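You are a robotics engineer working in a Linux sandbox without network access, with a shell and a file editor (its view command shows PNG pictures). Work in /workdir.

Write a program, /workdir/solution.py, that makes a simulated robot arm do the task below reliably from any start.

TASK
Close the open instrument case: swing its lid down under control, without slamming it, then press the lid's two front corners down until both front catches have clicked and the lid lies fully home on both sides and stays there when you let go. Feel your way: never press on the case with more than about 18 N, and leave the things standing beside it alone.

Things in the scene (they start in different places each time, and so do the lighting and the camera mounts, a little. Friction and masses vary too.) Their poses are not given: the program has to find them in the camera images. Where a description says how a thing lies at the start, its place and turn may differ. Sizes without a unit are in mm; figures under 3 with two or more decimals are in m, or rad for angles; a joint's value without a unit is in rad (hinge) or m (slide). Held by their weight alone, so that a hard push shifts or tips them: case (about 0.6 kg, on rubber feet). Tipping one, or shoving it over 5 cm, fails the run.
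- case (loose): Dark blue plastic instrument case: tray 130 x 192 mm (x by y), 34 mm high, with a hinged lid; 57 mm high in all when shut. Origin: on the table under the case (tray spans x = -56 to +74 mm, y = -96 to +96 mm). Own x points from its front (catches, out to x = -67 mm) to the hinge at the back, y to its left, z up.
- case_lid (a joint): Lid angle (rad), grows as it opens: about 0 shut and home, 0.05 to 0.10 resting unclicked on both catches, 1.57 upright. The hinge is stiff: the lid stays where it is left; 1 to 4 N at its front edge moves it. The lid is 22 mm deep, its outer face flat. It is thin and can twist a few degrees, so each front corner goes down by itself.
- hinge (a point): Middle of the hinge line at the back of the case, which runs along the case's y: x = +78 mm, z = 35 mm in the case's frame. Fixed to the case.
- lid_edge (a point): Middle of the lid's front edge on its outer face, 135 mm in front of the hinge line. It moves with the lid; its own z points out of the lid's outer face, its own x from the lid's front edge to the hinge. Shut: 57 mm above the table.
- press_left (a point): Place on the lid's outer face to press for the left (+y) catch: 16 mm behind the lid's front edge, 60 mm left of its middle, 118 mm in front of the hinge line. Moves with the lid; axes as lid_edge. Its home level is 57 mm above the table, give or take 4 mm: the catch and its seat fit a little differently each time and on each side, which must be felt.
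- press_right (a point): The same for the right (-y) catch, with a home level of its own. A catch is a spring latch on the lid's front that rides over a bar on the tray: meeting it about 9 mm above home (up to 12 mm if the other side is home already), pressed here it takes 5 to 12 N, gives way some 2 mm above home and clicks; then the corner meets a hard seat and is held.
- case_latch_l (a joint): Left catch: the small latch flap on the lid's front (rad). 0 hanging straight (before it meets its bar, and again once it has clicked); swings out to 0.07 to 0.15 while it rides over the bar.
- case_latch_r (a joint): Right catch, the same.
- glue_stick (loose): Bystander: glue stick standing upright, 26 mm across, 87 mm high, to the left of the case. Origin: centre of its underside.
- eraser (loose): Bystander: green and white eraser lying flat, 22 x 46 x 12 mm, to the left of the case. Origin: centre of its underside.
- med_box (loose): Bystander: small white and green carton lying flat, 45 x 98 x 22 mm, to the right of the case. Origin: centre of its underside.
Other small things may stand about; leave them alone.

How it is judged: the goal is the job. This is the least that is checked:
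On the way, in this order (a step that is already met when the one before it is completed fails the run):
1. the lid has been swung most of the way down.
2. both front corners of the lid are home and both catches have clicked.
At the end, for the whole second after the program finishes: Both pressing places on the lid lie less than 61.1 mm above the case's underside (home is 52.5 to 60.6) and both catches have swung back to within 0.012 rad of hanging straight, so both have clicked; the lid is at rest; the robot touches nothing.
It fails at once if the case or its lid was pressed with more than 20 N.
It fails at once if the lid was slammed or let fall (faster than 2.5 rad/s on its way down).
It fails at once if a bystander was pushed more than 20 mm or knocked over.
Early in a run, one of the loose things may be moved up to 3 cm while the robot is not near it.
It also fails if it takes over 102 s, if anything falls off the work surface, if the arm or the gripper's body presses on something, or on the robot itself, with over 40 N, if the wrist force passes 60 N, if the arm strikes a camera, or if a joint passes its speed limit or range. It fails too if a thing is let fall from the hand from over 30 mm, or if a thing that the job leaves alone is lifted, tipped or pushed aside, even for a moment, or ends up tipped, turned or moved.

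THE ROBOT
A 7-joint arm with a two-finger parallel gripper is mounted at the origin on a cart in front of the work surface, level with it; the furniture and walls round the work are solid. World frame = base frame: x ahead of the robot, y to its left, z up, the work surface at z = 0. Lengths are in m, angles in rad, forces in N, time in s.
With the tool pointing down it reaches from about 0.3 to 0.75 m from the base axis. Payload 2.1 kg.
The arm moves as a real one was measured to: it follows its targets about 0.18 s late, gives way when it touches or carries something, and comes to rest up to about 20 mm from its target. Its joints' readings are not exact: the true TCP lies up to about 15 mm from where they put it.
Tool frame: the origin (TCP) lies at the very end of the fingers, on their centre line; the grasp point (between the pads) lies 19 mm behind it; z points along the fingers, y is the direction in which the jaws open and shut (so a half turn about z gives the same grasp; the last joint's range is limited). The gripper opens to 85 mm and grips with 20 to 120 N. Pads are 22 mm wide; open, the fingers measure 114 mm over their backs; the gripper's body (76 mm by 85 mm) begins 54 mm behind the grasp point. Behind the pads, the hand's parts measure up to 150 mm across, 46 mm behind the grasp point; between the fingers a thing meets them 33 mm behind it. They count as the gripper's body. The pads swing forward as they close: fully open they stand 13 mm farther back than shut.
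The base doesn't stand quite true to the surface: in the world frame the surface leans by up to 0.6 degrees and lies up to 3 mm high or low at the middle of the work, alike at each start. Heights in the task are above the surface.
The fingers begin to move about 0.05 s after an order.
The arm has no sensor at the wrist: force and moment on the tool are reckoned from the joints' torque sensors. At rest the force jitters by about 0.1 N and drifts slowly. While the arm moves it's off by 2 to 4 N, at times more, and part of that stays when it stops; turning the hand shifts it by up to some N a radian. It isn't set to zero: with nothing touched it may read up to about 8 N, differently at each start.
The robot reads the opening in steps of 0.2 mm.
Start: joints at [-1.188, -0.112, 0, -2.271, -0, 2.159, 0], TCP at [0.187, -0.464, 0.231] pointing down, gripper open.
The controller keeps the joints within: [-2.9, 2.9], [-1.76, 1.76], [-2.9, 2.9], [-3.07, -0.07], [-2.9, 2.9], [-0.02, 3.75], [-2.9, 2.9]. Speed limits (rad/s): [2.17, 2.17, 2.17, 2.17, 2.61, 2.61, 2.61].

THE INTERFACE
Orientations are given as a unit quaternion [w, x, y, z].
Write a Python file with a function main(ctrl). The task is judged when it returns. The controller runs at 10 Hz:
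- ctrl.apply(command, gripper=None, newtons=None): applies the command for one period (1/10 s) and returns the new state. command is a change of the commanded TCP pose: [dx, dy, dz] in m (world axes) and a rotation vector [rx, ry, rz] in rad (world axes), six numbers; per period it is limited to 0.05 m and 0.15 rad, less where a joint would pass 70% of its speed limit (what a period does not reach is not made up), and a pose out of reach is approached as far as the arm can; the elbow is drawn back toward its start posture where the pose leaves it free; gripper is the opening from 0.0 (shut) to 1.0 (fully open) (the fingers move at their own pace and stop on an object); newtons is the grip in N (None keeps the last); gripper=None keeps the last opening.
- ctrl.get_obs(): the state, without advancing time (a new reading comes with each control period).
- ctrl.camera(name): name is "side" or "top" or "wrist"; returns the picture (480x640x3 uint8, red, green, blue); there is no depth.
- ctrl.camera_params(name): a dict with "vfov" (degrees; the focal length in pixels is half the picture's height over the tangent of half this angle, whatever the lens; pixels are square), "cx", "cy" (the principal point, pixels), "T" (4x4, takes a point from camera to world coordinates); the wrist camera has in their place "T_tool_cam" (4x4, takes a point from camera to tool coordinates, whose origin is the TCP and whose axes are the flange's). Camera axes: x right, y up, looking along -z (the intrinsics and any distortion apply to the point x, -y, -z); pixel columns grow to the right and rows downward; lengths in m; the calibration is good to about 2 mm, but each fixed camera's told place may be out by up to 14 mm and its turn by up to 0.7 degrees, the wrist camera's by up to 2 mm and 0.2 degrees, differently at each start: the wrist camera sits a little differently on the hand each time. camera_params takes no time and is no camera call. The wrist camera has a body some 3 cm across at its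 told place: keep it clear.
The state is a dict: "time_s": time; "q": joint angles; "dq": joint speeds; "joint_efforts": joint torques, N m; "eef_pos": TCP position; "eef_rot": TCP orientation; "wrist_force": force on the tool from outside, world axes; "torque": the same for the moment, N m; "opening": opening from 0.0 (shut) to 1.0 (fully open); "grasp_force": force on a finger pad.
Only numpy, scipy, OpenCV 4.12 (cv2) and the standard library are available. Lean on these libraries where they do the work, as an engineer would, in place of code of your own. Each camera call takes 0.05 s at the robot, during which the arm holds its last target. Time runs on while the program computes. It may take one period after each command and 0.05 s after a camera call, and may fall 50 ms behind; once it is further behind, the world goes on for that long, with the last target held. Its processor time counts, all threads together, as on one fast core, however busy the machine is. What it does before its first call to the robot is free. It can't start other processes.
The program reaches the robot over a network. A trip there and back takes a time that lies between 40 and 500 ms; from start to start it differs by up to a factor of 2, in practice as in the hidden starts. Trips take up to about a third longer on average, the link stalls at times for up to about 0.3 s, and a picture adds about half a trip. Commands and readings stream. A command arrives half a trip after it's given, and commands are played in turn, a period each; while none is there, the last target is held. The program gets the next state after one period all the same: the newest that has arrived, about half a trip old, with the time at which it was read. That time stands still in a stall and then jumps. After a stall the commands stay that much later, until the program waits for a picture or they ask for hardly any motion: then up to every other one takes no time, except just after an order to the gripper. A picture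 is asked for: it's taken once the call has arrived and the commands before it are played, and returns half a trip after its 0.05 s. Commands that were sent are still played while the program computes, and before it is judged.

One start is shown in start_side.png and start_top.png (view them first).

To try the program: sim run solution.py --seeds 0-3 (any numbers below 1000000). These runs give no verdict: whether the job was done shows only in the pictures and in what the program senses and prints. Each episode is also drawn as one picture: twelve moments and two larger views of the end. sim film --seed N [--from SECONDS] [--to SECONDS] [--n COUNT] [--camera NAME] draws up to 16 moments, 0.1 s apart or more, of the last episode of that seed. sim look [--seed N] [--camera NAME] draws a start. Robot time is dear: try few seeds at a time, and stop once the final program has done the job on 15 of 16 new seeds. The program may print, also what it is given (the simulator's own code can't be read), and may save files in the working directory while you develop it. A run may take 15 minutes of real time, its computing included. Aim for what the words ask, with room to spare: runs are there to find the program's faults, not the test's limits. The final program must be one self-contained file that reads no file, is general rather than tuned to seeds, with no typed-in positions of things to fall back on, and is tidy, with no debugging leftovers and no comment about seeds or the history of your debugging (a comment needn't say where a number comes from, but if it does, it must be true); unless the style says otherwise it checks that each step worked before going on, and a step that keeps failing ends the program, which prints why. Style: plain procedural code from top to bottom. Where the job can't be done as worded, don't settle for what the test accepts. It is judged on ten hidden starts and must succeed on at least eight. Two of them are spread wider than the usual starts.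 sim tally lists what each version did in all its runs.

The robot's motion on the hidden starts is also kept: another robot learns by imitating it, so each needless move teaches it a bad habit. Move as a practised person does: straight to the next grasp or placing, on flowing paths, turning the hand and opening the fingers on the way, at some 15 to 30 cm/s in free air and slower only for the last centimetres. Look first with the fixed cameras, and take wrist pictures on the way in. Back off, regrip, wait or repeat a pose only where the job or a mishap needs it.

View /workdir/start_side.png

View /workdir/start_top.png

```bash
cd /workdir; ls -la; sim --help; sim run --help; sim look --help; sim film --help; nproc; python3 -c "import cv2,scipy,numpy;print(cv2.__version__,scipy.__version__,numpy.__version__)"; python3 -c "import matplotlib"
```

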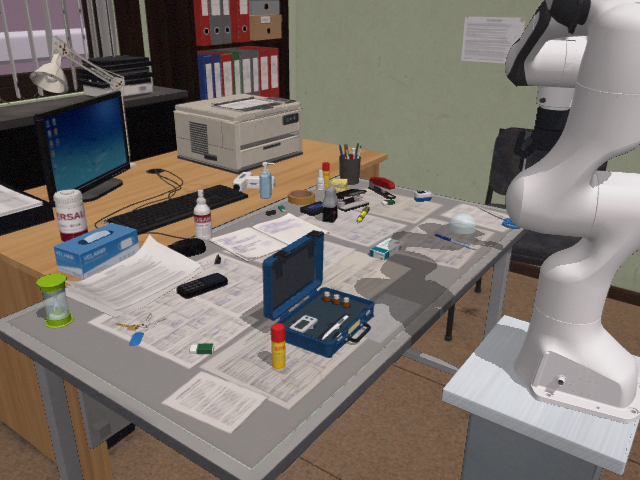

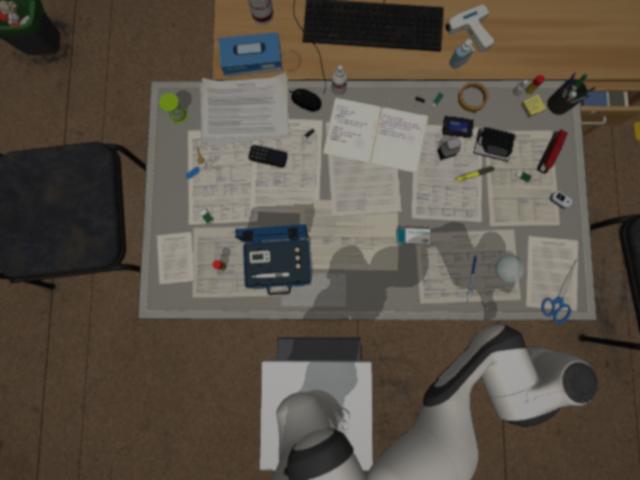

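```text
total 812
drwxr-xr-x  3 agent agent   4096 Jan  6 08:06 .
drwxr-xr-x 23 root  root    4096 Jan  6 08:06 ..
drwxr-xr-x  2 agent agent   4096 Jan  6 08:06 pics
-rw-r--r--  1 agent agent 501470 Jan  1  1970 start_side.png
-rw-r--r--  1 agent agent 312337 Jan  1  1970 start_top.png
usage: sim [-h] {run,look,film,tally} ...

positional arguments:
  {run,look,film,tally}

options:
  -h, --help            show this help message and exit
usage: sim run [-h] [--seeds SEEDS] [--film] program

positional arguments:
  program

options:
  -h, --help     show this help message and exit
  --seeds SEEDS
  --film
usage: sim look [-h] [--seed SEED] [--camera CAMERA]

options:
  -h, --help       show this help message and exit
  --seed SEED
  --camera CAMERA
usage: sim film [-h] [--seed SEED] [--from START] [--to STOP] [--n N]
                [--camera CAMERA]

options:
  -h, --help       show this help message and exit
  --seed SEED
  --from START
  --to STOP
  --n N
  --camera CAMERA
4
4.12.0 1.16.1 2.3.5
Traceback (most recent call last):
  File "<string>", line 1, in <module>
    import matplotlib
ModuleNotFoundError: No module named 'matplotlib'
```

```bash
cd /workdir; for s in 0 1 2; do sim look --seed $s; done; sim look --seed 0 --camera wrist; ls pics; sim tally
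```

```text
picture: /workdir/pics/look_1.png
picture: /workdir/pics/look_2.png
picture: /workdir/pics/look_3.png
picture: /workdir/pics/look_4.png
look_1.png
look_2.png
look_3.png
look_4.png
no runs yet
```

View /workdir/pics/look_1.png

View /workdir/pics/look_2.png

View /workdir/pics/look_4.png

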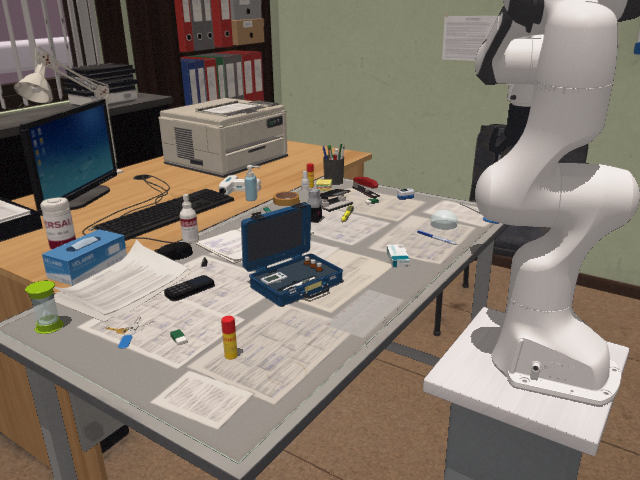

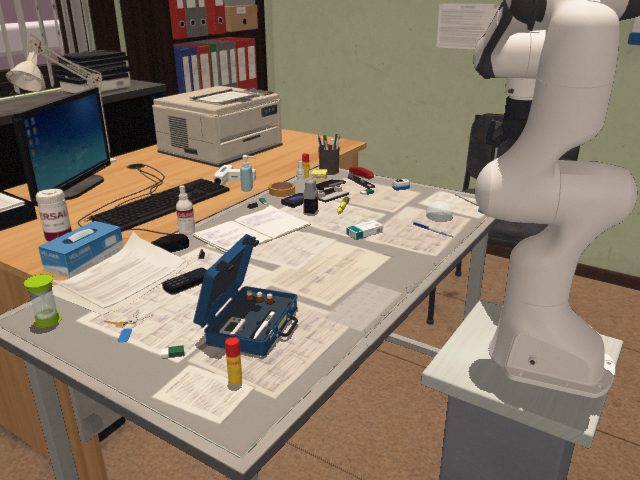

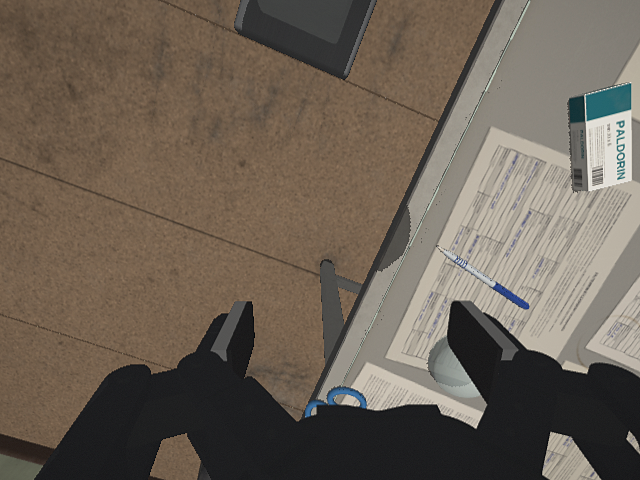

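```bash
cd /workdir; mkdir -p data; cat > probe0.py <<'E'
import numpy as np, cv2, pickle, os, time
def main(ctrl):
    d={}
    for n in ("side","top","wrist"):
        d[n]=ctrl.camera(n); d[n+"_p"]=ctrl.camera_params(n)
    d["obs"]=ctrl.get_obs()
    k=len([f for f in os.listdir("/workdir/data") if f.startswith("s0_")])
    name="/workdir/data/s0_%d.pkl"%int(d["top"].astype(np.int64).sum())
    pickle.dump(d,open(name,"wb"))
    print(name)
    if k<2:
        np.set_printoptions(precision=4,suppress=True)
        for n in ("side","top","wrist"): print(d[n+"_p"])
        print(d["obs"])
E
time sim run probe0.py --seeds 0-11; ls data
```

```text
seed 0: ran (2.45 s)
  peaks (forces smoothed over 0.04 s; joint_speed as a share of its limit): {'wrist_N': 0.11, 'joint_speed': 0.0}
  printed:
    /workdir/data/s0_87155670.pkl
    {'vfov': 45.14596422966425, 'cx': 315.6231368450152, 'cy': 239.43809764585288, 'T': array([[-0.8224,  0.2126, -0.5277, -0.198 ],
           [-0.5685, -0.3422,  0.7482,  0.9848],
           [-0.0215,  0.9153,  0.4023,  0.6484],
           [ 0.    ,  0.    ,  0.    ,  1.    ]])}
    {'vfov': 52.75448972096215, 'cx': 318.3907106957288, 'cy': 231.7519006483874, 'T': array([[-0.003 ,  0.9892, -0.1463,  0.3367],
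           [-1.    , -0.0033, -0.0013,  0.0119],
           [-0.0018,  0.1463,  0.9892,  1.4289],
           [ 0.    ,  0.    ,  0.    ,  1.    ]])}
    {'vfov': 71.8400973234605, 'cx': 315.5742967316809, 'cy': 240.71598358890625, 'T_tool_cam': array([[-0.0001, -0.9568, -0.2908, -0.0735],
           [-1.    ,  0.    ,  0.0004,  0.0152],
           [-0.0003,  0.2908, -0.9568, -0.1443],
           [ 0.    ,  0.    ,  0.    ,  1.    ]])}
    {'time_s': 1.05, 'q': array([-1.188 , -0.1118, -0.    , -2.2737, -0.    ,  2.1592,  0.    ]), 'dq': array([-0.0001, -0.0005, -0.0002,  0.0002, -0.0006, -0.    , -0.0012]), 'joint_efforts': array([ -1.4523, -28.0895,  -1.5299,  24.3293,   0.3043,   3.0387,
             0.0464]), 'eef_pos': array([ 0.1863, -0.4627,  0.2301]), 'eef_rot': array([-0.0008,  0.8287, -0.5597, -0.0011]), 'wrist_force': array([ 1.7561,  1.2166, -3.0109]), 'torque': array([ 0.1981, -0.16  ,  0.0584]), 'grasp_force': 0.0, 'opening': 0.9988992974238876}
seed 1: ran (2.6 s)
  peaks (forces smoothed over 0.04 s; joint_speed as a share of its limit): {'wrist_N': 0.11, 'joint_speed': 0.0}
  printed:
    /workdir/data/s0_82348212.pkl
    {'vfov': 45.14596422966425, 'cx': 315.6231368450152, 'cy': 239.43809764585288, 'T': array([[-0.8338,  0.2202, -0.5062, -0.1804],
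           [-0.5518, -0.3555,  0.7544,  0.9889],
           [-0.0138,  0.9084,  0.4179,  0.6727],
           [ 0.    ,  0.    ,  0.    ,  1.    ]])}
    {'vfov': 52.75448972096215, 'cx': 318.3907106957288, 'cy': 231.7519006483874, 'T': array([[-0.0189,  0.9923, -0.1227,  0.3267],
           [-0.9998, -0.0193, -0.0018,  0.0042],
           [-0.0042,  0.1226,  0.9924,  1.418 ],
           [ 0.    ,  0.    ,  0.    ,  1.    ]])}
    {'vfov': 71.8400973234605, 'cx': 315.5742967316809, 'cy': 240.71598358890625, 'T_tool_cam': array([[-0.0001, -0.9568, -0.2908, -0.0735],
           [-1.    ,  0.    ,  0.0004,  0.0152],
           [-0.0003,  0.2908, -0.9568, -0.1443],
           [ 0.    ,  0.    ,  0.    ,  1.    ]])}
    {'time_s': 1.1667, 'q': array([-1.188 , -0.1118,  0.    , -2.2737, -0.    ,  2.1592,  0.    ]), 'dq': array([ 0.    , -0.0005, -0.0002, -0.0001, -0.0008,  0.0001,  0.0002]), 'joint_efforts': array([  0.4639, -27.0746,   0.298 ,  22.476 ,   0.623 ,   2.3477,
            -0.0998]), 'eef_pos': array([ 0.1863, -0.4627,  0.2301]), 'eef_rot': array([-0.0008,  0.8287, -0.5597, -0.0011]), 'wrist_force': array([-0.4566, -2.5971, -0.7478]), 'torque': array([-0.0292,  0.0082, -0.0407]), 'grasp_force': 0.0, 'opening': 0.9988992974238876}
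seed 2: ran (2.53 s)
  peaks (forces smoothed over 0.04 s; joint_speed as a share of its limit): {'wrist_N': 0.11, 'joint_speed': 0.0}
  printed:
    /workdir/data/s0_85892014.pkl
    {'vfov': 45.14596422966425, 'cx': 315.6231368450152, 'cy': 239.43809764585288, 'T': array([[-0.8168,  0.2053, -0.5391, -0.1731],
           [-0.5755, -0.3537,  0.7373,  0.9888],
           [-0.0393,  0.9126,  0.407 ,  0.6693],
           [ 0.    ,  0.    ,  0.    ,  1.    ]])}
    {'vfov': 52.75448972096215, 'cx': 318.3907106957288, 'cy': 231.7519006483874, 'T': array([[-0.0304,  0.9888, -0.1465,  0.3196],
           [-0.9995, -0.0318, -0.0078, -0.0072],
           [-0.0124,  0.1461,  0.9892,  1.4557],
           [ 0.    ,  0.    ,  0.    ,  1.    ]])}
    {'vfov': 71.8400973234605, 'cx': 315.5742967316809, 'cy': 240.71598358890625, 'T_tool_cam': array([[-0.0001, -0.9568, -0.2908, -0.0735],
           [-1.    ,  0.    ,  0.0004,  0.0152],
           [-0.0003,  0.2908, -0.9568, -0.1443],
           [ 0.    ,  0.    ,  0.    ,  1.    ]])}
    {'time_s': 1.1, 'q': array([-1.188 , -0.1118, -0.    , -2.2737,  0.    ,  2.1592,  0.    ]), 'dq': array([ 0.0004, -0.0005,  0.    , -0.0004,  0.0002, -0.0012, -0.0005]), 'joint_efforts': array([ -0.274 , -27.8879,  -0.3491,  23.8844,   0.4096,   2.752 ,
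            -0.0329]), 'eef_pos': array([ 0.1863, -0.4627,  0.2301]), 'eef_rot': array([-0.0008,  0.8287, -0.5597, -0.0011]), 'wrist_force': array([ 0.2   , -0.3088, -2.7998]), 'torque': array([ 0.0736, -0.2113,  0.0319]), 'grasp_force': 0.0, 'opening': 0.9988992974238876}
seed 3: ran (3.06 s)
  peaks (forces smoothed over 0.04 s; joint_speed as a share of its limit): {'wrist_N': 0.11, 'joint_speed': 0.0}
  printed:
    /workdir/data/s0_85635123.pkl
seed 4: ran (2.69 s)
  peaks (forces smoothed over 0.04 s; joint_speed as a share of its limit): {'wrist_N': 0.11, 'joint_speed': 0.0}
  printed:
    /workdir/data/s0_85747748.pkl
seed 5: ran (3.03 s)
  peaks (forces smoothed over 0.04 s; joint_speed as a share of its limit): {'wrist_N': 0.11, 'joint_speed': 0.0}
  printed:
    /workdir/data/s0_82608051.pkl
seed 6: ran (2.73 s)
  peaks (forces smoothed over 0.04 s; joint_speed as a share of its limit): {'wrist_N': 0.11, 'joint_speed': 0.0}
  printed:
    /workdir/data/s0_75032024.pkl
seed 7: ran (2.75 s)
  peaks (forces smoothed over 0.04 s; joint_speed as a share of its limit): {'wrist_N': 0.11, 'joint_speed': 0.0}
  printed:
    /workdir/data/s0_73083835.pkl
seed 8: ran (2.77 s, 0.05 s of it while the program computed)
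  peaks (forces smoothed over 0.04 s; joint_speed as a share of its limit): {'wrist_N': 0.11, 'joint_speed': 0.0}
  printed:
    /workdir/data/s0_85692381.pkl
seed 9: ran (2.84 s)
  peaks (forces smoothed over 0.04 s; joint_speed as a share of its limit): {'wrist_N': 0.11, 'joint_speed': 0.0}
  printed:
    /workdir/data/s0_85454627.pkl
seed 10: ran (2.83 s)
  peaks (forces smoothed over 0.04 s; joint_speed as a share of its limit): {'wrist_N': 0.11, 'joint_speed': 0.0}
  printed:
    /workdir/data/s0_89024778.pkl
seed 11: ran (2.88 s)
  peaks (forces smoothed over 0.04 s; joint_speed as a share of its limit): {'wrist_N': 0.11, 'joint_speed': 0.0}
  printed:
    /workdir/data/s0_83703474.pkl
12 run
s0_73083835.pkl
s0_75032024.pkl
s0_82348212.pkl
s0_82608051.pkl
s0_83703474.pkl
s0_85454627.pkl
s0_85635123.pkl
s0_85692381.pkl
s0_85747748.pkl
s0_85892014.pkl
s0_87155670.pkl
s0_89024778.pkl

real	0m23.566s
user	0m0.022s
sys	0m0.013s
```

```bash
cd /workdir; i=0; for n in 87155670 82348212 85892014 85635123 85747748 82608051 75032024 73083835 85692381 85454627 89024778 83703474; do mv data/s0_$n.pkl data/start_$i.pkl; i=$((i+1)); done
cat > mont.py <<'E'
import pickle,cv2,numpy as np
S=[];T=[]
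for i in range(12):
    d=pickle.load(open(f"data/start_{i}.pkl","rb"))
    S.append(cv2.resize(d["side"][170:390,160:440,::-1],None,fx=1.7,fy=1.7,interpolation=cv2.INTER_CUBIC))
    T.append(cv2.resize(d["top"][140:330,170:430,::-1],None,fx=1.8,fy=1.8,interpolation=cv2.INTER_CUBIC))
for n,L in(("S",S),("T",T)):
    cv2.imwrite(f"m{n}.png",np.vstack([np.hstack(L[r*4:r*4+4]) for r in range(3)]))
E
python3 mont.py
```

View /workdir/mS.png

View /workdir/mT.png

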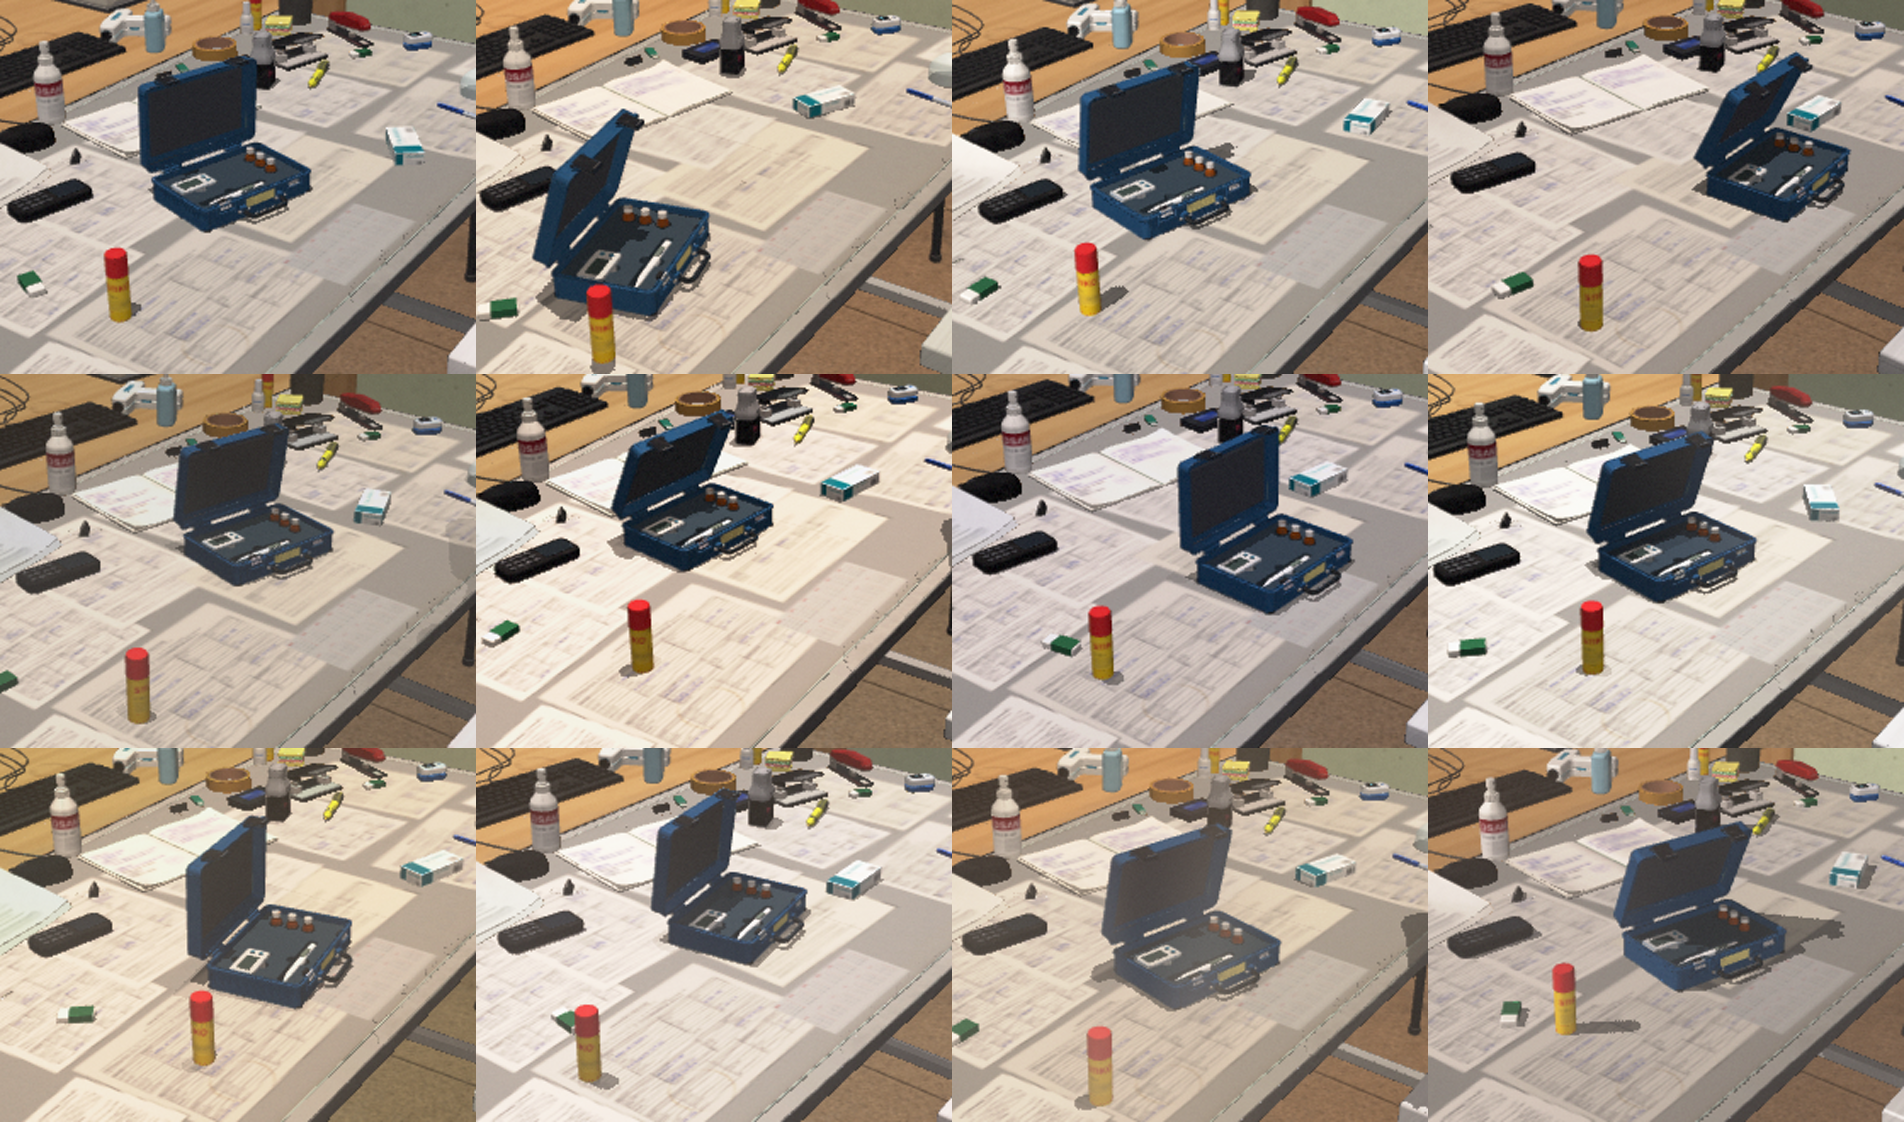

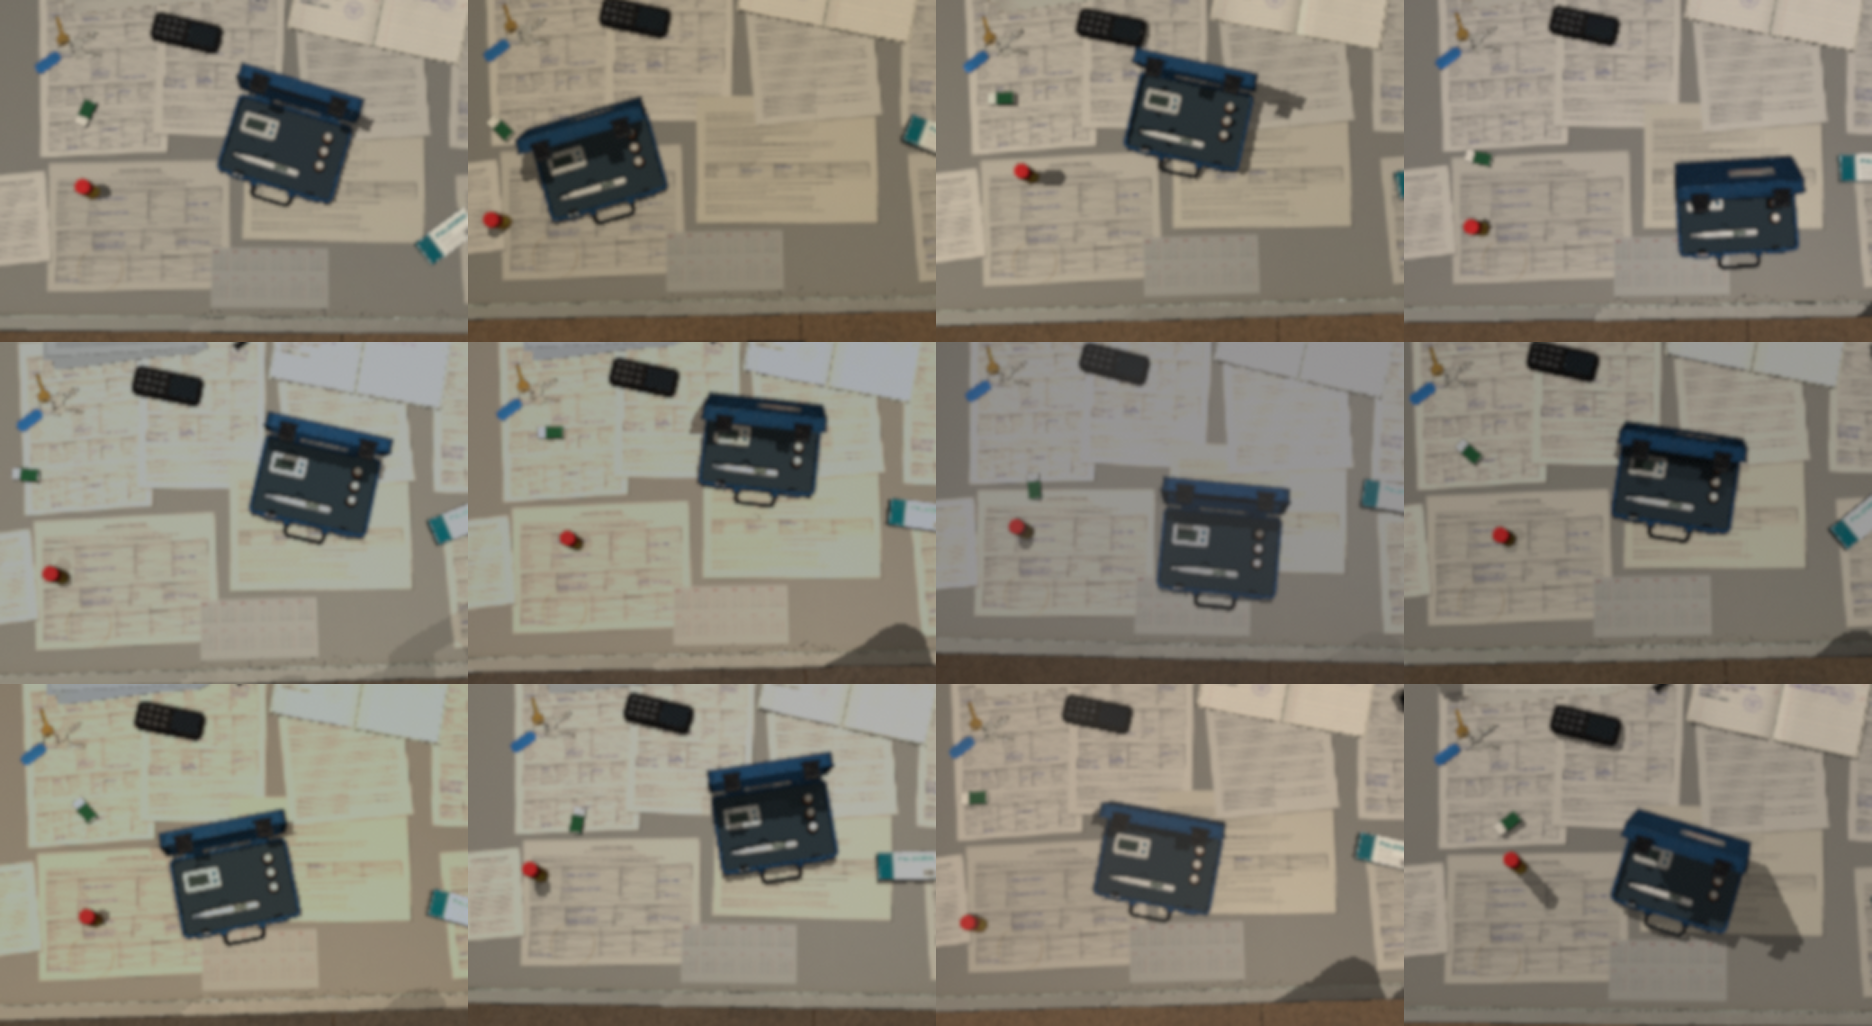

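```bash
cd /workdir; cat > seg.py <<'E'
import pickle,cv2,numpy as np
def feat(im):
    f=cv2.GaussianBlur(im,(0,0),0.7).astype(np.float32)
    black=np.percentile(f[::4,::4].reshape(-1,3),0.5,axis=0)
    g=f[::4,::4].reshape(-1,3); l=g.sum(1); white=np.median(g[(l>np.percentile(l,80))],axis=0)
    n=(f-black)/(white-black)
    return n,black,white
S=[];T=[]
for i in range(12):
    d=pickle.load(open(f"data/start_{i}.pkl","rb"))
    for c,L in(("side",S),("top",T)):
        n,b,w=feat(d[c]); print(i,c,b.round(),w.round())
        blue=(n[...,2]-n[...,0])/(n[...,2]+n[...,0]+0.1)
        v=np.dstack([np.clip(blue*2,0,1),(n[...,0]<0.25)*0.5,(blue>0.2)*0.7])*255
        v=v.astype(np.uint8)
        L.append(v[100:400,40:520] if c=="side" else v[30:330,130:610])
for n,L in(("S",S),("T",T)):
    cv2.imwrite(f"m{n}.png",np.vstack([np.hstack(L[r*4:r*4+4]) for r in range(3)]))
E
python3 seg.py
```

View /workdir/mS.png

View /workdir/mT.png

```text
0 side [8. 8. 9.] [207. 195. 186.]
0 top [22. 21. 19.] [163. 155. 140.]
1 side [ 9. 10. 10.] [219. 200. 180.]
1 top [17. 17. 14.] [161. 150. 129.]
2 side [7. 9. 8.] [221. 214. 207.]
2 top [15. 15. 13.] [165. 155. 138.]
3 side [8. 7. 8.] [207. 194. 184.]
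3 top [19. 19. 18.] [164. 156. 144.]
4 side [13. 14. 11.] [209. 196. 183.]
4 top [14. 14. 12.] [167. 167. 153.]
5 side [6. 6. 6.] [235. 222. 206.]
5 top [12. 11. 10.] [164. 163. 147.]
6 side [5. 5. 6.] [204. 193. 190.]
6 top [13. 14. 11.] [146. 143. 139.]
7 side [6. 7. 6.] [231. 224. 215.]
7 top [10.  9.  8.] [146. 140. 128.]
8 side [23. 22. 18.] [230. 217. 194.]
8 top [14. 14. 12.] [170. 169. 147.]
9 side [23. 21. 18.] [232. 222. 212.]
9 top [14. 14. 12.] [170. 164. 149.]
10 side [22. 23. 20.] [214. 196. 177.]
10 top [23. 21. 19.] [171. 159. 142.]
11 side [18. 16. 16.] [206. 194. 188.]
11 top [16. 16. 15.] [157. 149. 136.]
```

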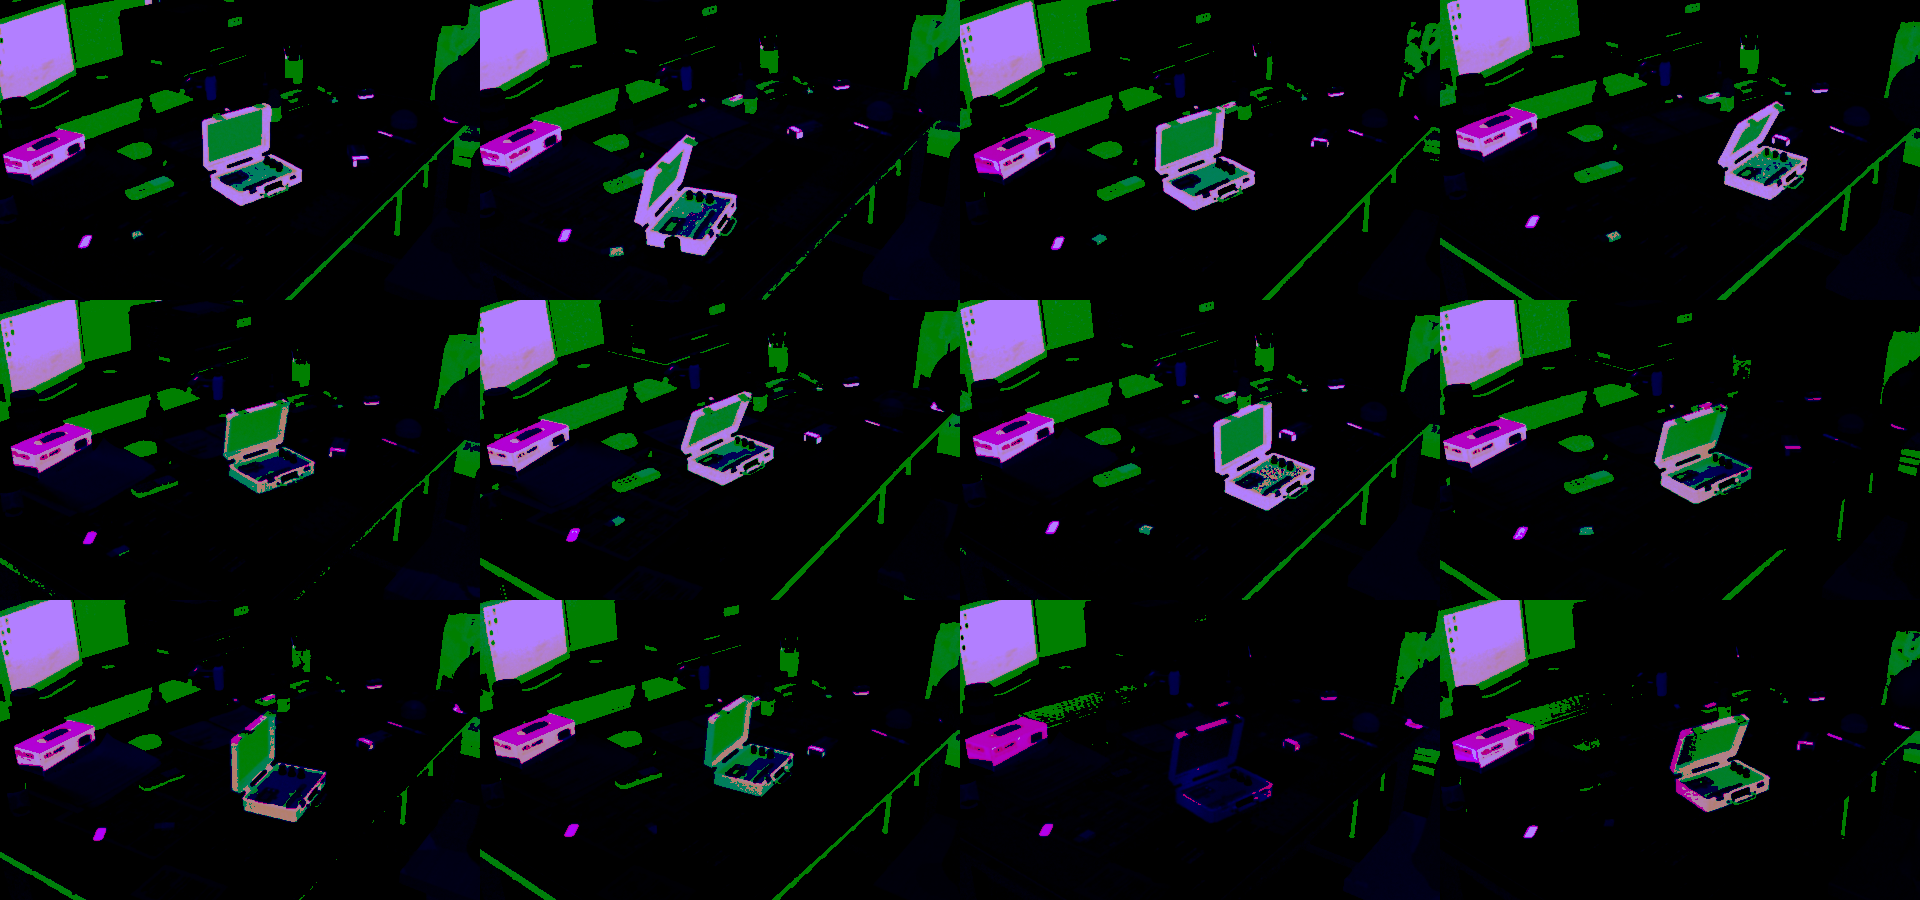

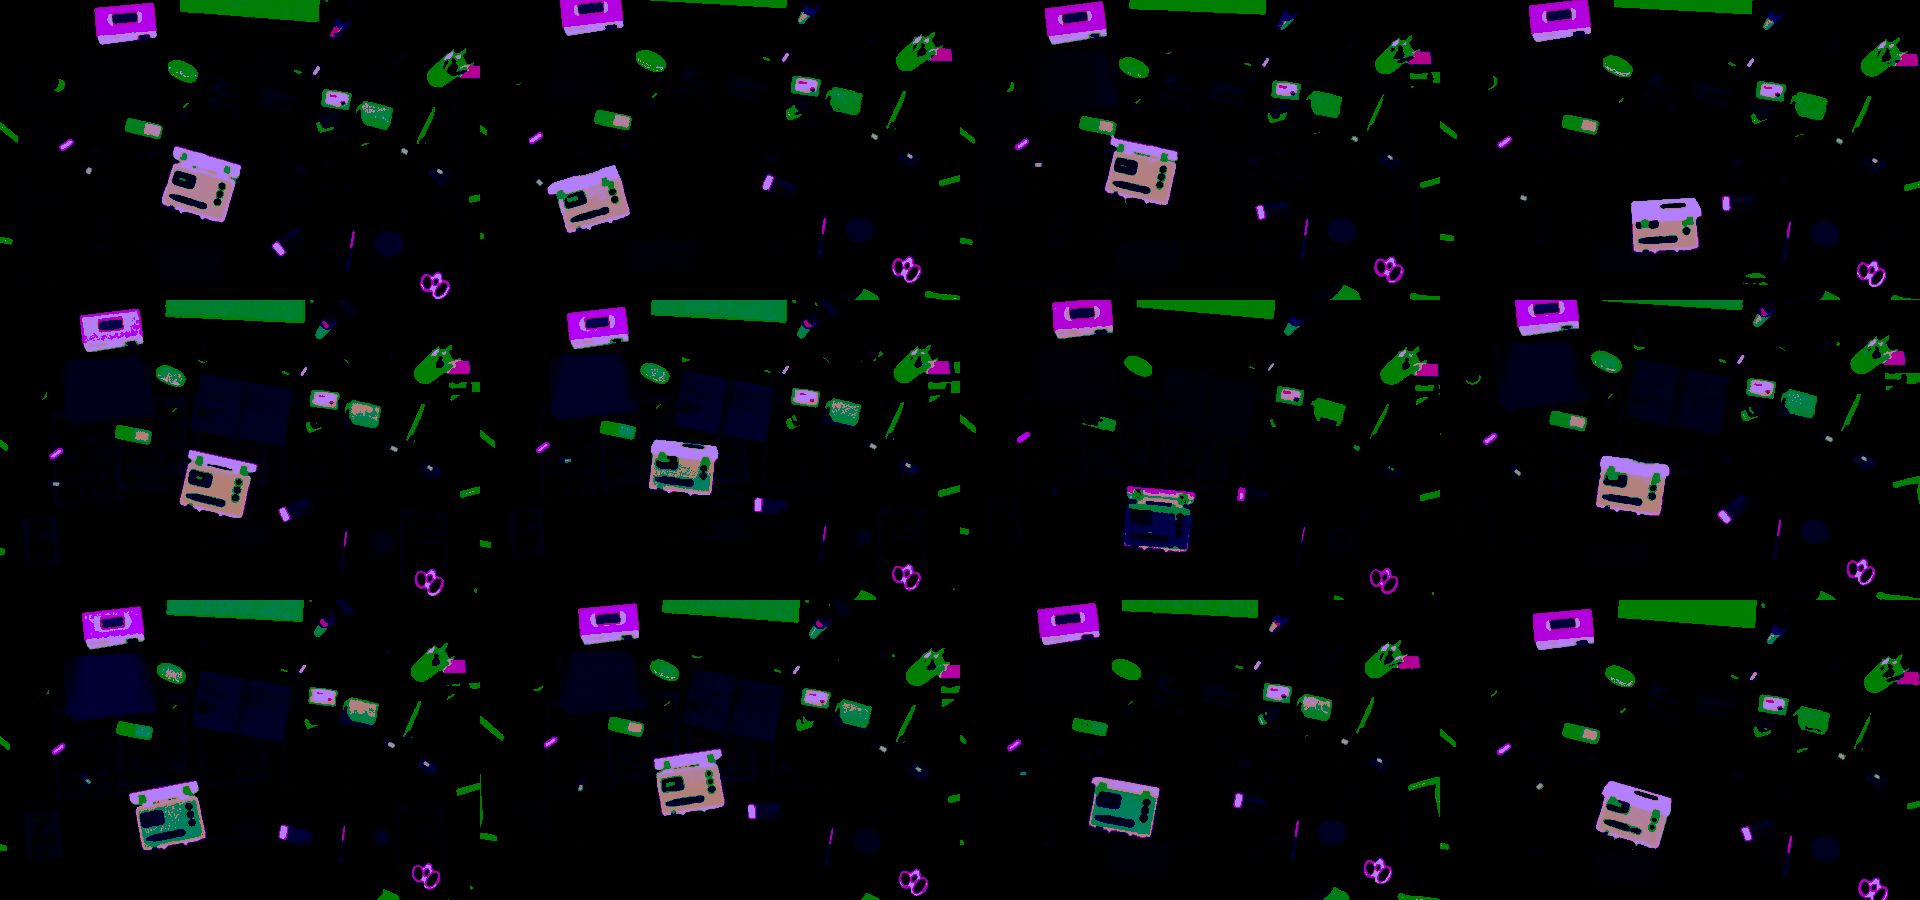

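```bash
cd /workdir; cat > vis.py <<'E'
import cv2
import numpy as np
from scipy.ndimage import gaussian_filter1d, map_coordinates
from scipy.optimize import least_squares
from scipy.spatial.transform import Rotation

HINGE = np.array([0.078, 0.0, 0.035])
LID_LENGTH = 0.135
LID_DEPTH = 0.022

def rounded_box(x0, x1, half_width, z0, z1, radius):
    points = []
    for quarter, (x, side) in enumerate(((x1 - radius, 1), (x0 + radius, 1), (x0 + radius, -1), (x1 - radius, -1))):
        for a in (quarter + np.linspace(0, 1, 4)) * np.pi / 2:
            for z in (z0, z1):
                points.append([x + radius * np.cos(a), side * (half_width - radius) + radius * np.sin(a), z])
    return np.array(points)

TRAY = rounded_box(-0.056, 0.074, 0.096, 0.003, 0.034, 0.010)
LID = rounded_box(-0.134, -0.004, 0.096, 0.0, LID_DEPTH, 0.010)

# case = [x, y, z, yaw, lid, roll, pitch]
def case_to_world(case, points):
    return Rotation.from_euler("xyz", [case[5], case[6], case[3]]).apply(points) + case[:3]

def lid_to_case(angle, points):
    return Rotation.from_rotvec([0, angle, 0]).apply(points) + HINGE

def case_corners(case):
    return case_to_world(case, np.vstack([TRAY, lid_to_case(case[4], LID)]))

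def make_view(image, params, pose):
    pixels = image[::4, ::4].reshape(-1, 3).astype(np.float32)
    level = pixels.sum(axis=1)
    white = np.median(pixels[level >= np.percentile(level, 80)], axis=0)
    rgb = image.astype(np.float32) / white
    focal = image.shape[0] / 2 / np.tan(np.radians(params["vfov"]) / 2)
    return {"blue": cv2.GaussianBlur(rgb[..., 2] - rgb[..., 0], (0, 0), 0.8), "red": rgb[..., 0].copy(), "pose": pose,
            "focal": focal, "centre": np.array([params["cx"], params["cy"]]), "image": image}

def project(view, points):
    p = (points - view["pose"][:3, 3]) @ view["pose"][:3, :3]
    return view["centre"] + view["focal"] * p[:, :2] * [1, -1] / -p[:, 2:]

def find_tray(view):
    cell = 0.005
    x, y = np.meshgrid(np.arange(0.2, 0.9, cell), np.arange(-0.6, 0.6, cell), indexing="ij")
    uv = project(view, np.c_[x.ravel(), y.ravel(), np.full(x.size, HINGE[2])]).astype(np.float32).reshape(*x.shape, 2)
    blue, red = (cv2.remap(view[k], uv, None, cv2.INTER_LINEAR) for k in ("blue", "red"))
    likeness = np.clip(blue / 0.06, 0, 1) * np.clip((0.75 - red) / 0.25, 0, 1)
    u, v = np.meshgrid(*2 * [np.arange(-32, 33) * cell], indexing="ij")
    best = (-1,)
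    for yaw in np.radians(np.arange(-60, 61, 5)):
        along, across = u * np.cos(yaw) + v * np.sin(yaw), v * np.cos(yaw) - u * np.sin(yaw)
        inside = (along > -0.056) & (along < 0.074) & (abs(across) < 0.096)
        around = (along > -0.081) & (along < 0.074) & (abs(across) < 0.121) & ~inside
        score = cv2.filter2D(likeness, -1, inside / inside.sum() - around / around.sum(), borderType=cv2.BORDER_CONSTANT)
        i = score.argmax()
        best = max(best, (score.flat[i], x.flat[i], y.flat[i], yaw))
    return best

def outline(view, case, shift):
    """Points on the outline as weights of the model's corners, with outward normals"""
    uv = project(view, case_corners(case)) + shift
    parts = (np.arange(len(TRAY)), np.arange(len(TRAY), len(uv)))
    hulls = [part[cv2.convexHull(uv[part].astype(np.float32), returnPoints=False).ravel()] for part in parts]
    spacing = np.ptp(uv, axis=0).max() / 40
    weights, normals = [], []
    for hull, other in (hulls, hulls[::-1]):
        cover = uv[other].astype(np.float32)
        for a, b in zip(hull, np.roll(hull, -1)):
            edge = uv[b] - uv[a]
            count = int(np.linalg.norm(edge) / spacing)
            for t in (np.arange(count) + 0.5) / max(count, 1):
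                p = uv[a] + t * edge
                if 5 < p[0] < 635 and 5 < p[1] < 475 and cv2.pointPolygonTest(cover, tuple(p), True) < -2:
                    w = np.zeros(len(uv))
                    w[a], w[b] = 1 - t, t
                    weights.append(w)
                    normals.append([edge[1], -edge[0]] / np.linalg.norm(edge))
    return np.array(weights), np.array(normals)

def find_edges(view, points, normals, reach):
    steps = np.arange(-reach - 4, reach + 4.1, 0.5)
    line = points[:, None] + steps[:, None] * normals[:, None]
    profile = map_coordinates(view["blue"], [line[..., 1], line[..., 0]], order=1, mode="nearest")
    fall = -2 * gaussian_filter1d(profile, 1.5, axis=1, order=1)
    outside = np.roll(profile, -7, axis=1)
    merit = (fall * np.exp(-0.5 * (steps / reach) ** 2) * (abs(steps) <= reach)) / (1 + (np.maximum(outside, 0) / 0.06) ** 2)
    k = merit.argmax(axis=1)
    rows = np.arange(len(k))
    # climb to the nearest peak of the slope
    near = np.clip(k[:, None] + np.arange(-3, 4), 0, len(steps) - 1)
    w = np.maximum(fall[rows[:, None], near], 1e-6) ** 4
    offset = (w * steps[near]).sum(axis=1) / w.sum(axis=1)
    return offset, np.clip(merit[rows, k] / 0.015, 0, 1)

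def fit_case(views, guess, spread, shift_spread, reaches):
    state = np.r_[guess, np.zeros(2 * len(views))]
    prior, scale = state.copy(), np.r_[spread, np.full(2 * len(views), shift_spread)]
    for reach in reaches:
        marks = []
        for i, view in enumerate(views):
            shift = state[7 + 2 * i:9 + 2 * i]
            weights, normals = outline(view, state[:7], shift)
            points = project(view, weights @ case_corners(state[:7])) + shift
            offset, trust = find_edges(view, points, normals, reach)
            marks.append((view, weights, normals, points + offset[:, None] * normals, trust))
        def misses(s):
            corners = case_corners(s[:7])
            return np.concatenate([((project(view, weights @ corners) + s[7 + 2 * i:9 + 2 * i] - edges) * normals).sum(axis=1)
                                   for i, (view, weights, normals, edges, _) in enumerate(marks)])
        trust = np.concatenate([m[4] for m in marks])
        for _ in range(2):
            weight = np.sqrt(trust / (1 + (misses(state) / (0.35 * reach)) ** 2))
            state = least_squares(lambda s: np.r_[0.4 * weight * misses(s), (s - prior) / scale], state, x_scale=scale, method="lm", max_nfev=30).x
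    fit_case.marks=marks; fit_case.state=state; fit_case.miss=misses(state)
    return state[:7], float(np.mean(trust * (abs(misses(state)) < 1.5)))

def locate(top, side):
    score, x, y, yaw = find_tray(top)
    spread = [0.03, 0.03, 0.002, 0.2, 0.5, 0.005, 0.005]
    fits = [fit_case([top, side], [x, y, 0, yaw, lid, 0, 0], spread, 5.0, (14, 9, 5, 3)) for lid in (1.0, 1.35, 1.7)]
    locate.all=(score,[(round(f[0][4],2),round(f[1],2)) for f in fits])
    return max(fits, key=lambda f: f[1])
E
cat > draw.py <<'E'
import cv2,numpy as np
def draw(V,view,case,shift=(0,0),half=80,z=3,marks=None):
    uv=V.project(view,V.case_corners(case))+shift
    c=uv.mean(0).round().astype(int); x0,y0=c-half
    M=np.array([[z,0,-z*x0],[0,z,-z*y0]],float)
    im=cv2.warpAffine(view["image"][...,::-1].copy(),M,(2*half*z,2*half*z),flags=cv2.INTER_CUBIC)
    n=len(V.TRAY)
    for p in (uv[:n],uv[n:]):
        h=cv2.convexHull(((p-[x0,y0])*z).round().astype(np.int32)); cv2.polylines(im,[h],True,(0,255,255),1)
    if marks is not None:
        for e,t in zip(marks[3],marks[4]): cv2.circle(im,tuple(((e-[x0,y0])*z).round().astype(int).tolist()),1,(0,0,255) if t>.5 else (255,0,255),-1)
    return im
E
cat > t1.py <<'E'
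import pickle,time,vis as V,numpy as np,cv2
from draw import draw
np.set_printoptions(precision=3,suppress=True,linewidth=200)
L=[]
for i in range(12):
    d=pickle.load(open(f"data/start_{i}.pkl","rb"))
    t=time.process_time()
    vs=[V.make_view(d[c],d[c+"_p"],d[c+"_p"]["T"]) for c in("top","side")]
    case,q=V.locate(*vs); t=time.process_time()-t
    V.fit_case(vs,case,[0.03, 0.03, 0.002, 0.2, 0.5, 0.005, 0.005],5,(9,5,3)); s=V.fit_case.state
    print(i,case,round(q,2),s[7:],V.locate.all,round(t,2))
    L.append(np.hstack([draw(V,vs[k],s[:7],s[7+2*k:9+2*k],80,2,V.fit_case.marks[k]) for k in(0,1)]))
cv2.imwrite("m.png",np.vstack([np.hstack(L[r*3:r*3+3]) for r in range(4)]))
E
python3 t1.py
```

View /workdir/m.png

```text
0 [ 0.553 -0.007 -0.    -0.293  1.51   0.    -0.001] 0.86 [ 0.268 -1.791  0.019  4.452] (np.float32(0.7732488), [(np.float64(1.51), 0.86), (np.float64(1.51), 0.86), (np.float64(1.51), 0.82)]) 0.49
1 [ 0.494  0.209  0.     0.274  1.235  0.001 -0.   ] 0.88 [-4.867  0.962  0.287 -1.774] (np.float32(0.7968947), [(np.float64(0.96), 0.66), (np.float64(1.23), 0.86), (np.float64(1.23), 0.88)]) 0.38
2 [ 0.594  0.035  0.    -0.251  1.394  0.001 -0.001] 0.9 [ 1.941 -1.016 -1.978  1.364] (np.float32(0.74570346), [(np.float64(1.39), 0.9), (np.float64(1.39), 0.9), (np.float64(1.39), 0.9)]) 0.39
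3 [ 0.427 -0.099  0.     0.048  1.149 -0.002 -0.001] 0.94 [ 3.794 -0.415 -1.185 -4.695] (np.float32(0.817276), [(np.float64(1.15), 0.94), (np.float64(1.15), 0.94), (np.float64(1.15), 0.94)]) 0.38
4 [ 0.564 -0.079 -0.    -0.252  1.38  -0.    -0.   ] 0.79 [ 0.89   0.733 -2.328  2.648] (np.float32(0.8322309), [(np.float64(1.38), 0.79), (np.float64(1.38), 0.79), (np.float64(1.38), 0.79)]) 0.4
5 [ 0.614 -0.041 -0.    -0.132  1.12   0.    -0.001] 0.87 [ 1.07   0.072 -1.055 -0.751] (np.float32(0.7665951), [(np.float64(1.12), 0.87), (np.float64(1.12), 0.87), (np.float64(1.46), 0.62)]) 0.44
6 [ 0.43  -0.029  0.    -0.081  1.598  0.    -0.001] 0.91 [ 2.97  -0.22  -1.158 -2.547] (np.float32(0.7727777), [(np.float64(0.71), 0.72), (np.float64(1.6), 0.91), (np.float64(1.6), 0.91)]) 0.4
7 [ 0.54  -0.02   0.    -0.155  1.245 -0.    -0.001] 0.86 [ 3.436 -1.29  -1.807 -1.156] (np.float32(0.7885998), [(np.float64(1.24), 0.85), (np.float64(1.24), 0.85), (np.float64(1.24), 0.86)]) 0.44
8 [ 0.458  0.035  0.     0.173  1.53  -0.001 -0.001] 0.91 [-1.165 -1.96   0.94  -3.832] (np.float32(0.79986286), [(np.float64(0.9), 0.6), (np.float64(1.53), 0.91), (np.float64(1.53), 0.91)]) 0.41
9 [ 0.56  -0.034 -0.     0.174  1.444 -0.001 -0.001] 0.87 [ 3.233 -3.594 -1.047  7.903] (np.float32(0.8153523), [(np.float64(1.44), 0.87), (np.float64(1.44), 0.87), (np.float64(1.44), 0.87)]) 0.4
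10 [ 0.483  0.072 -0.    -0.213  1.344 -0.    -0.001] 0.86 [ 3.919 -0.742 -2.159  1.597] (np.float32(0.7373845), [(np.float64(1.34), 0.86), (np.float64(1.34), 0.86), (np.float64(1.34), 0.86)]) 0.48
11 [ 0.495 -0.     0.    -0.28   1.176  0.001 -0.   ] 0.89 [ 1.437  6.978 -5.89  -4.598] (np.float32(0.79168785), [(np.float64(0.6), 0.66), (np.float64(1.18), 0.86), (np.float64(1.18), 0.89)]) 0.41
```

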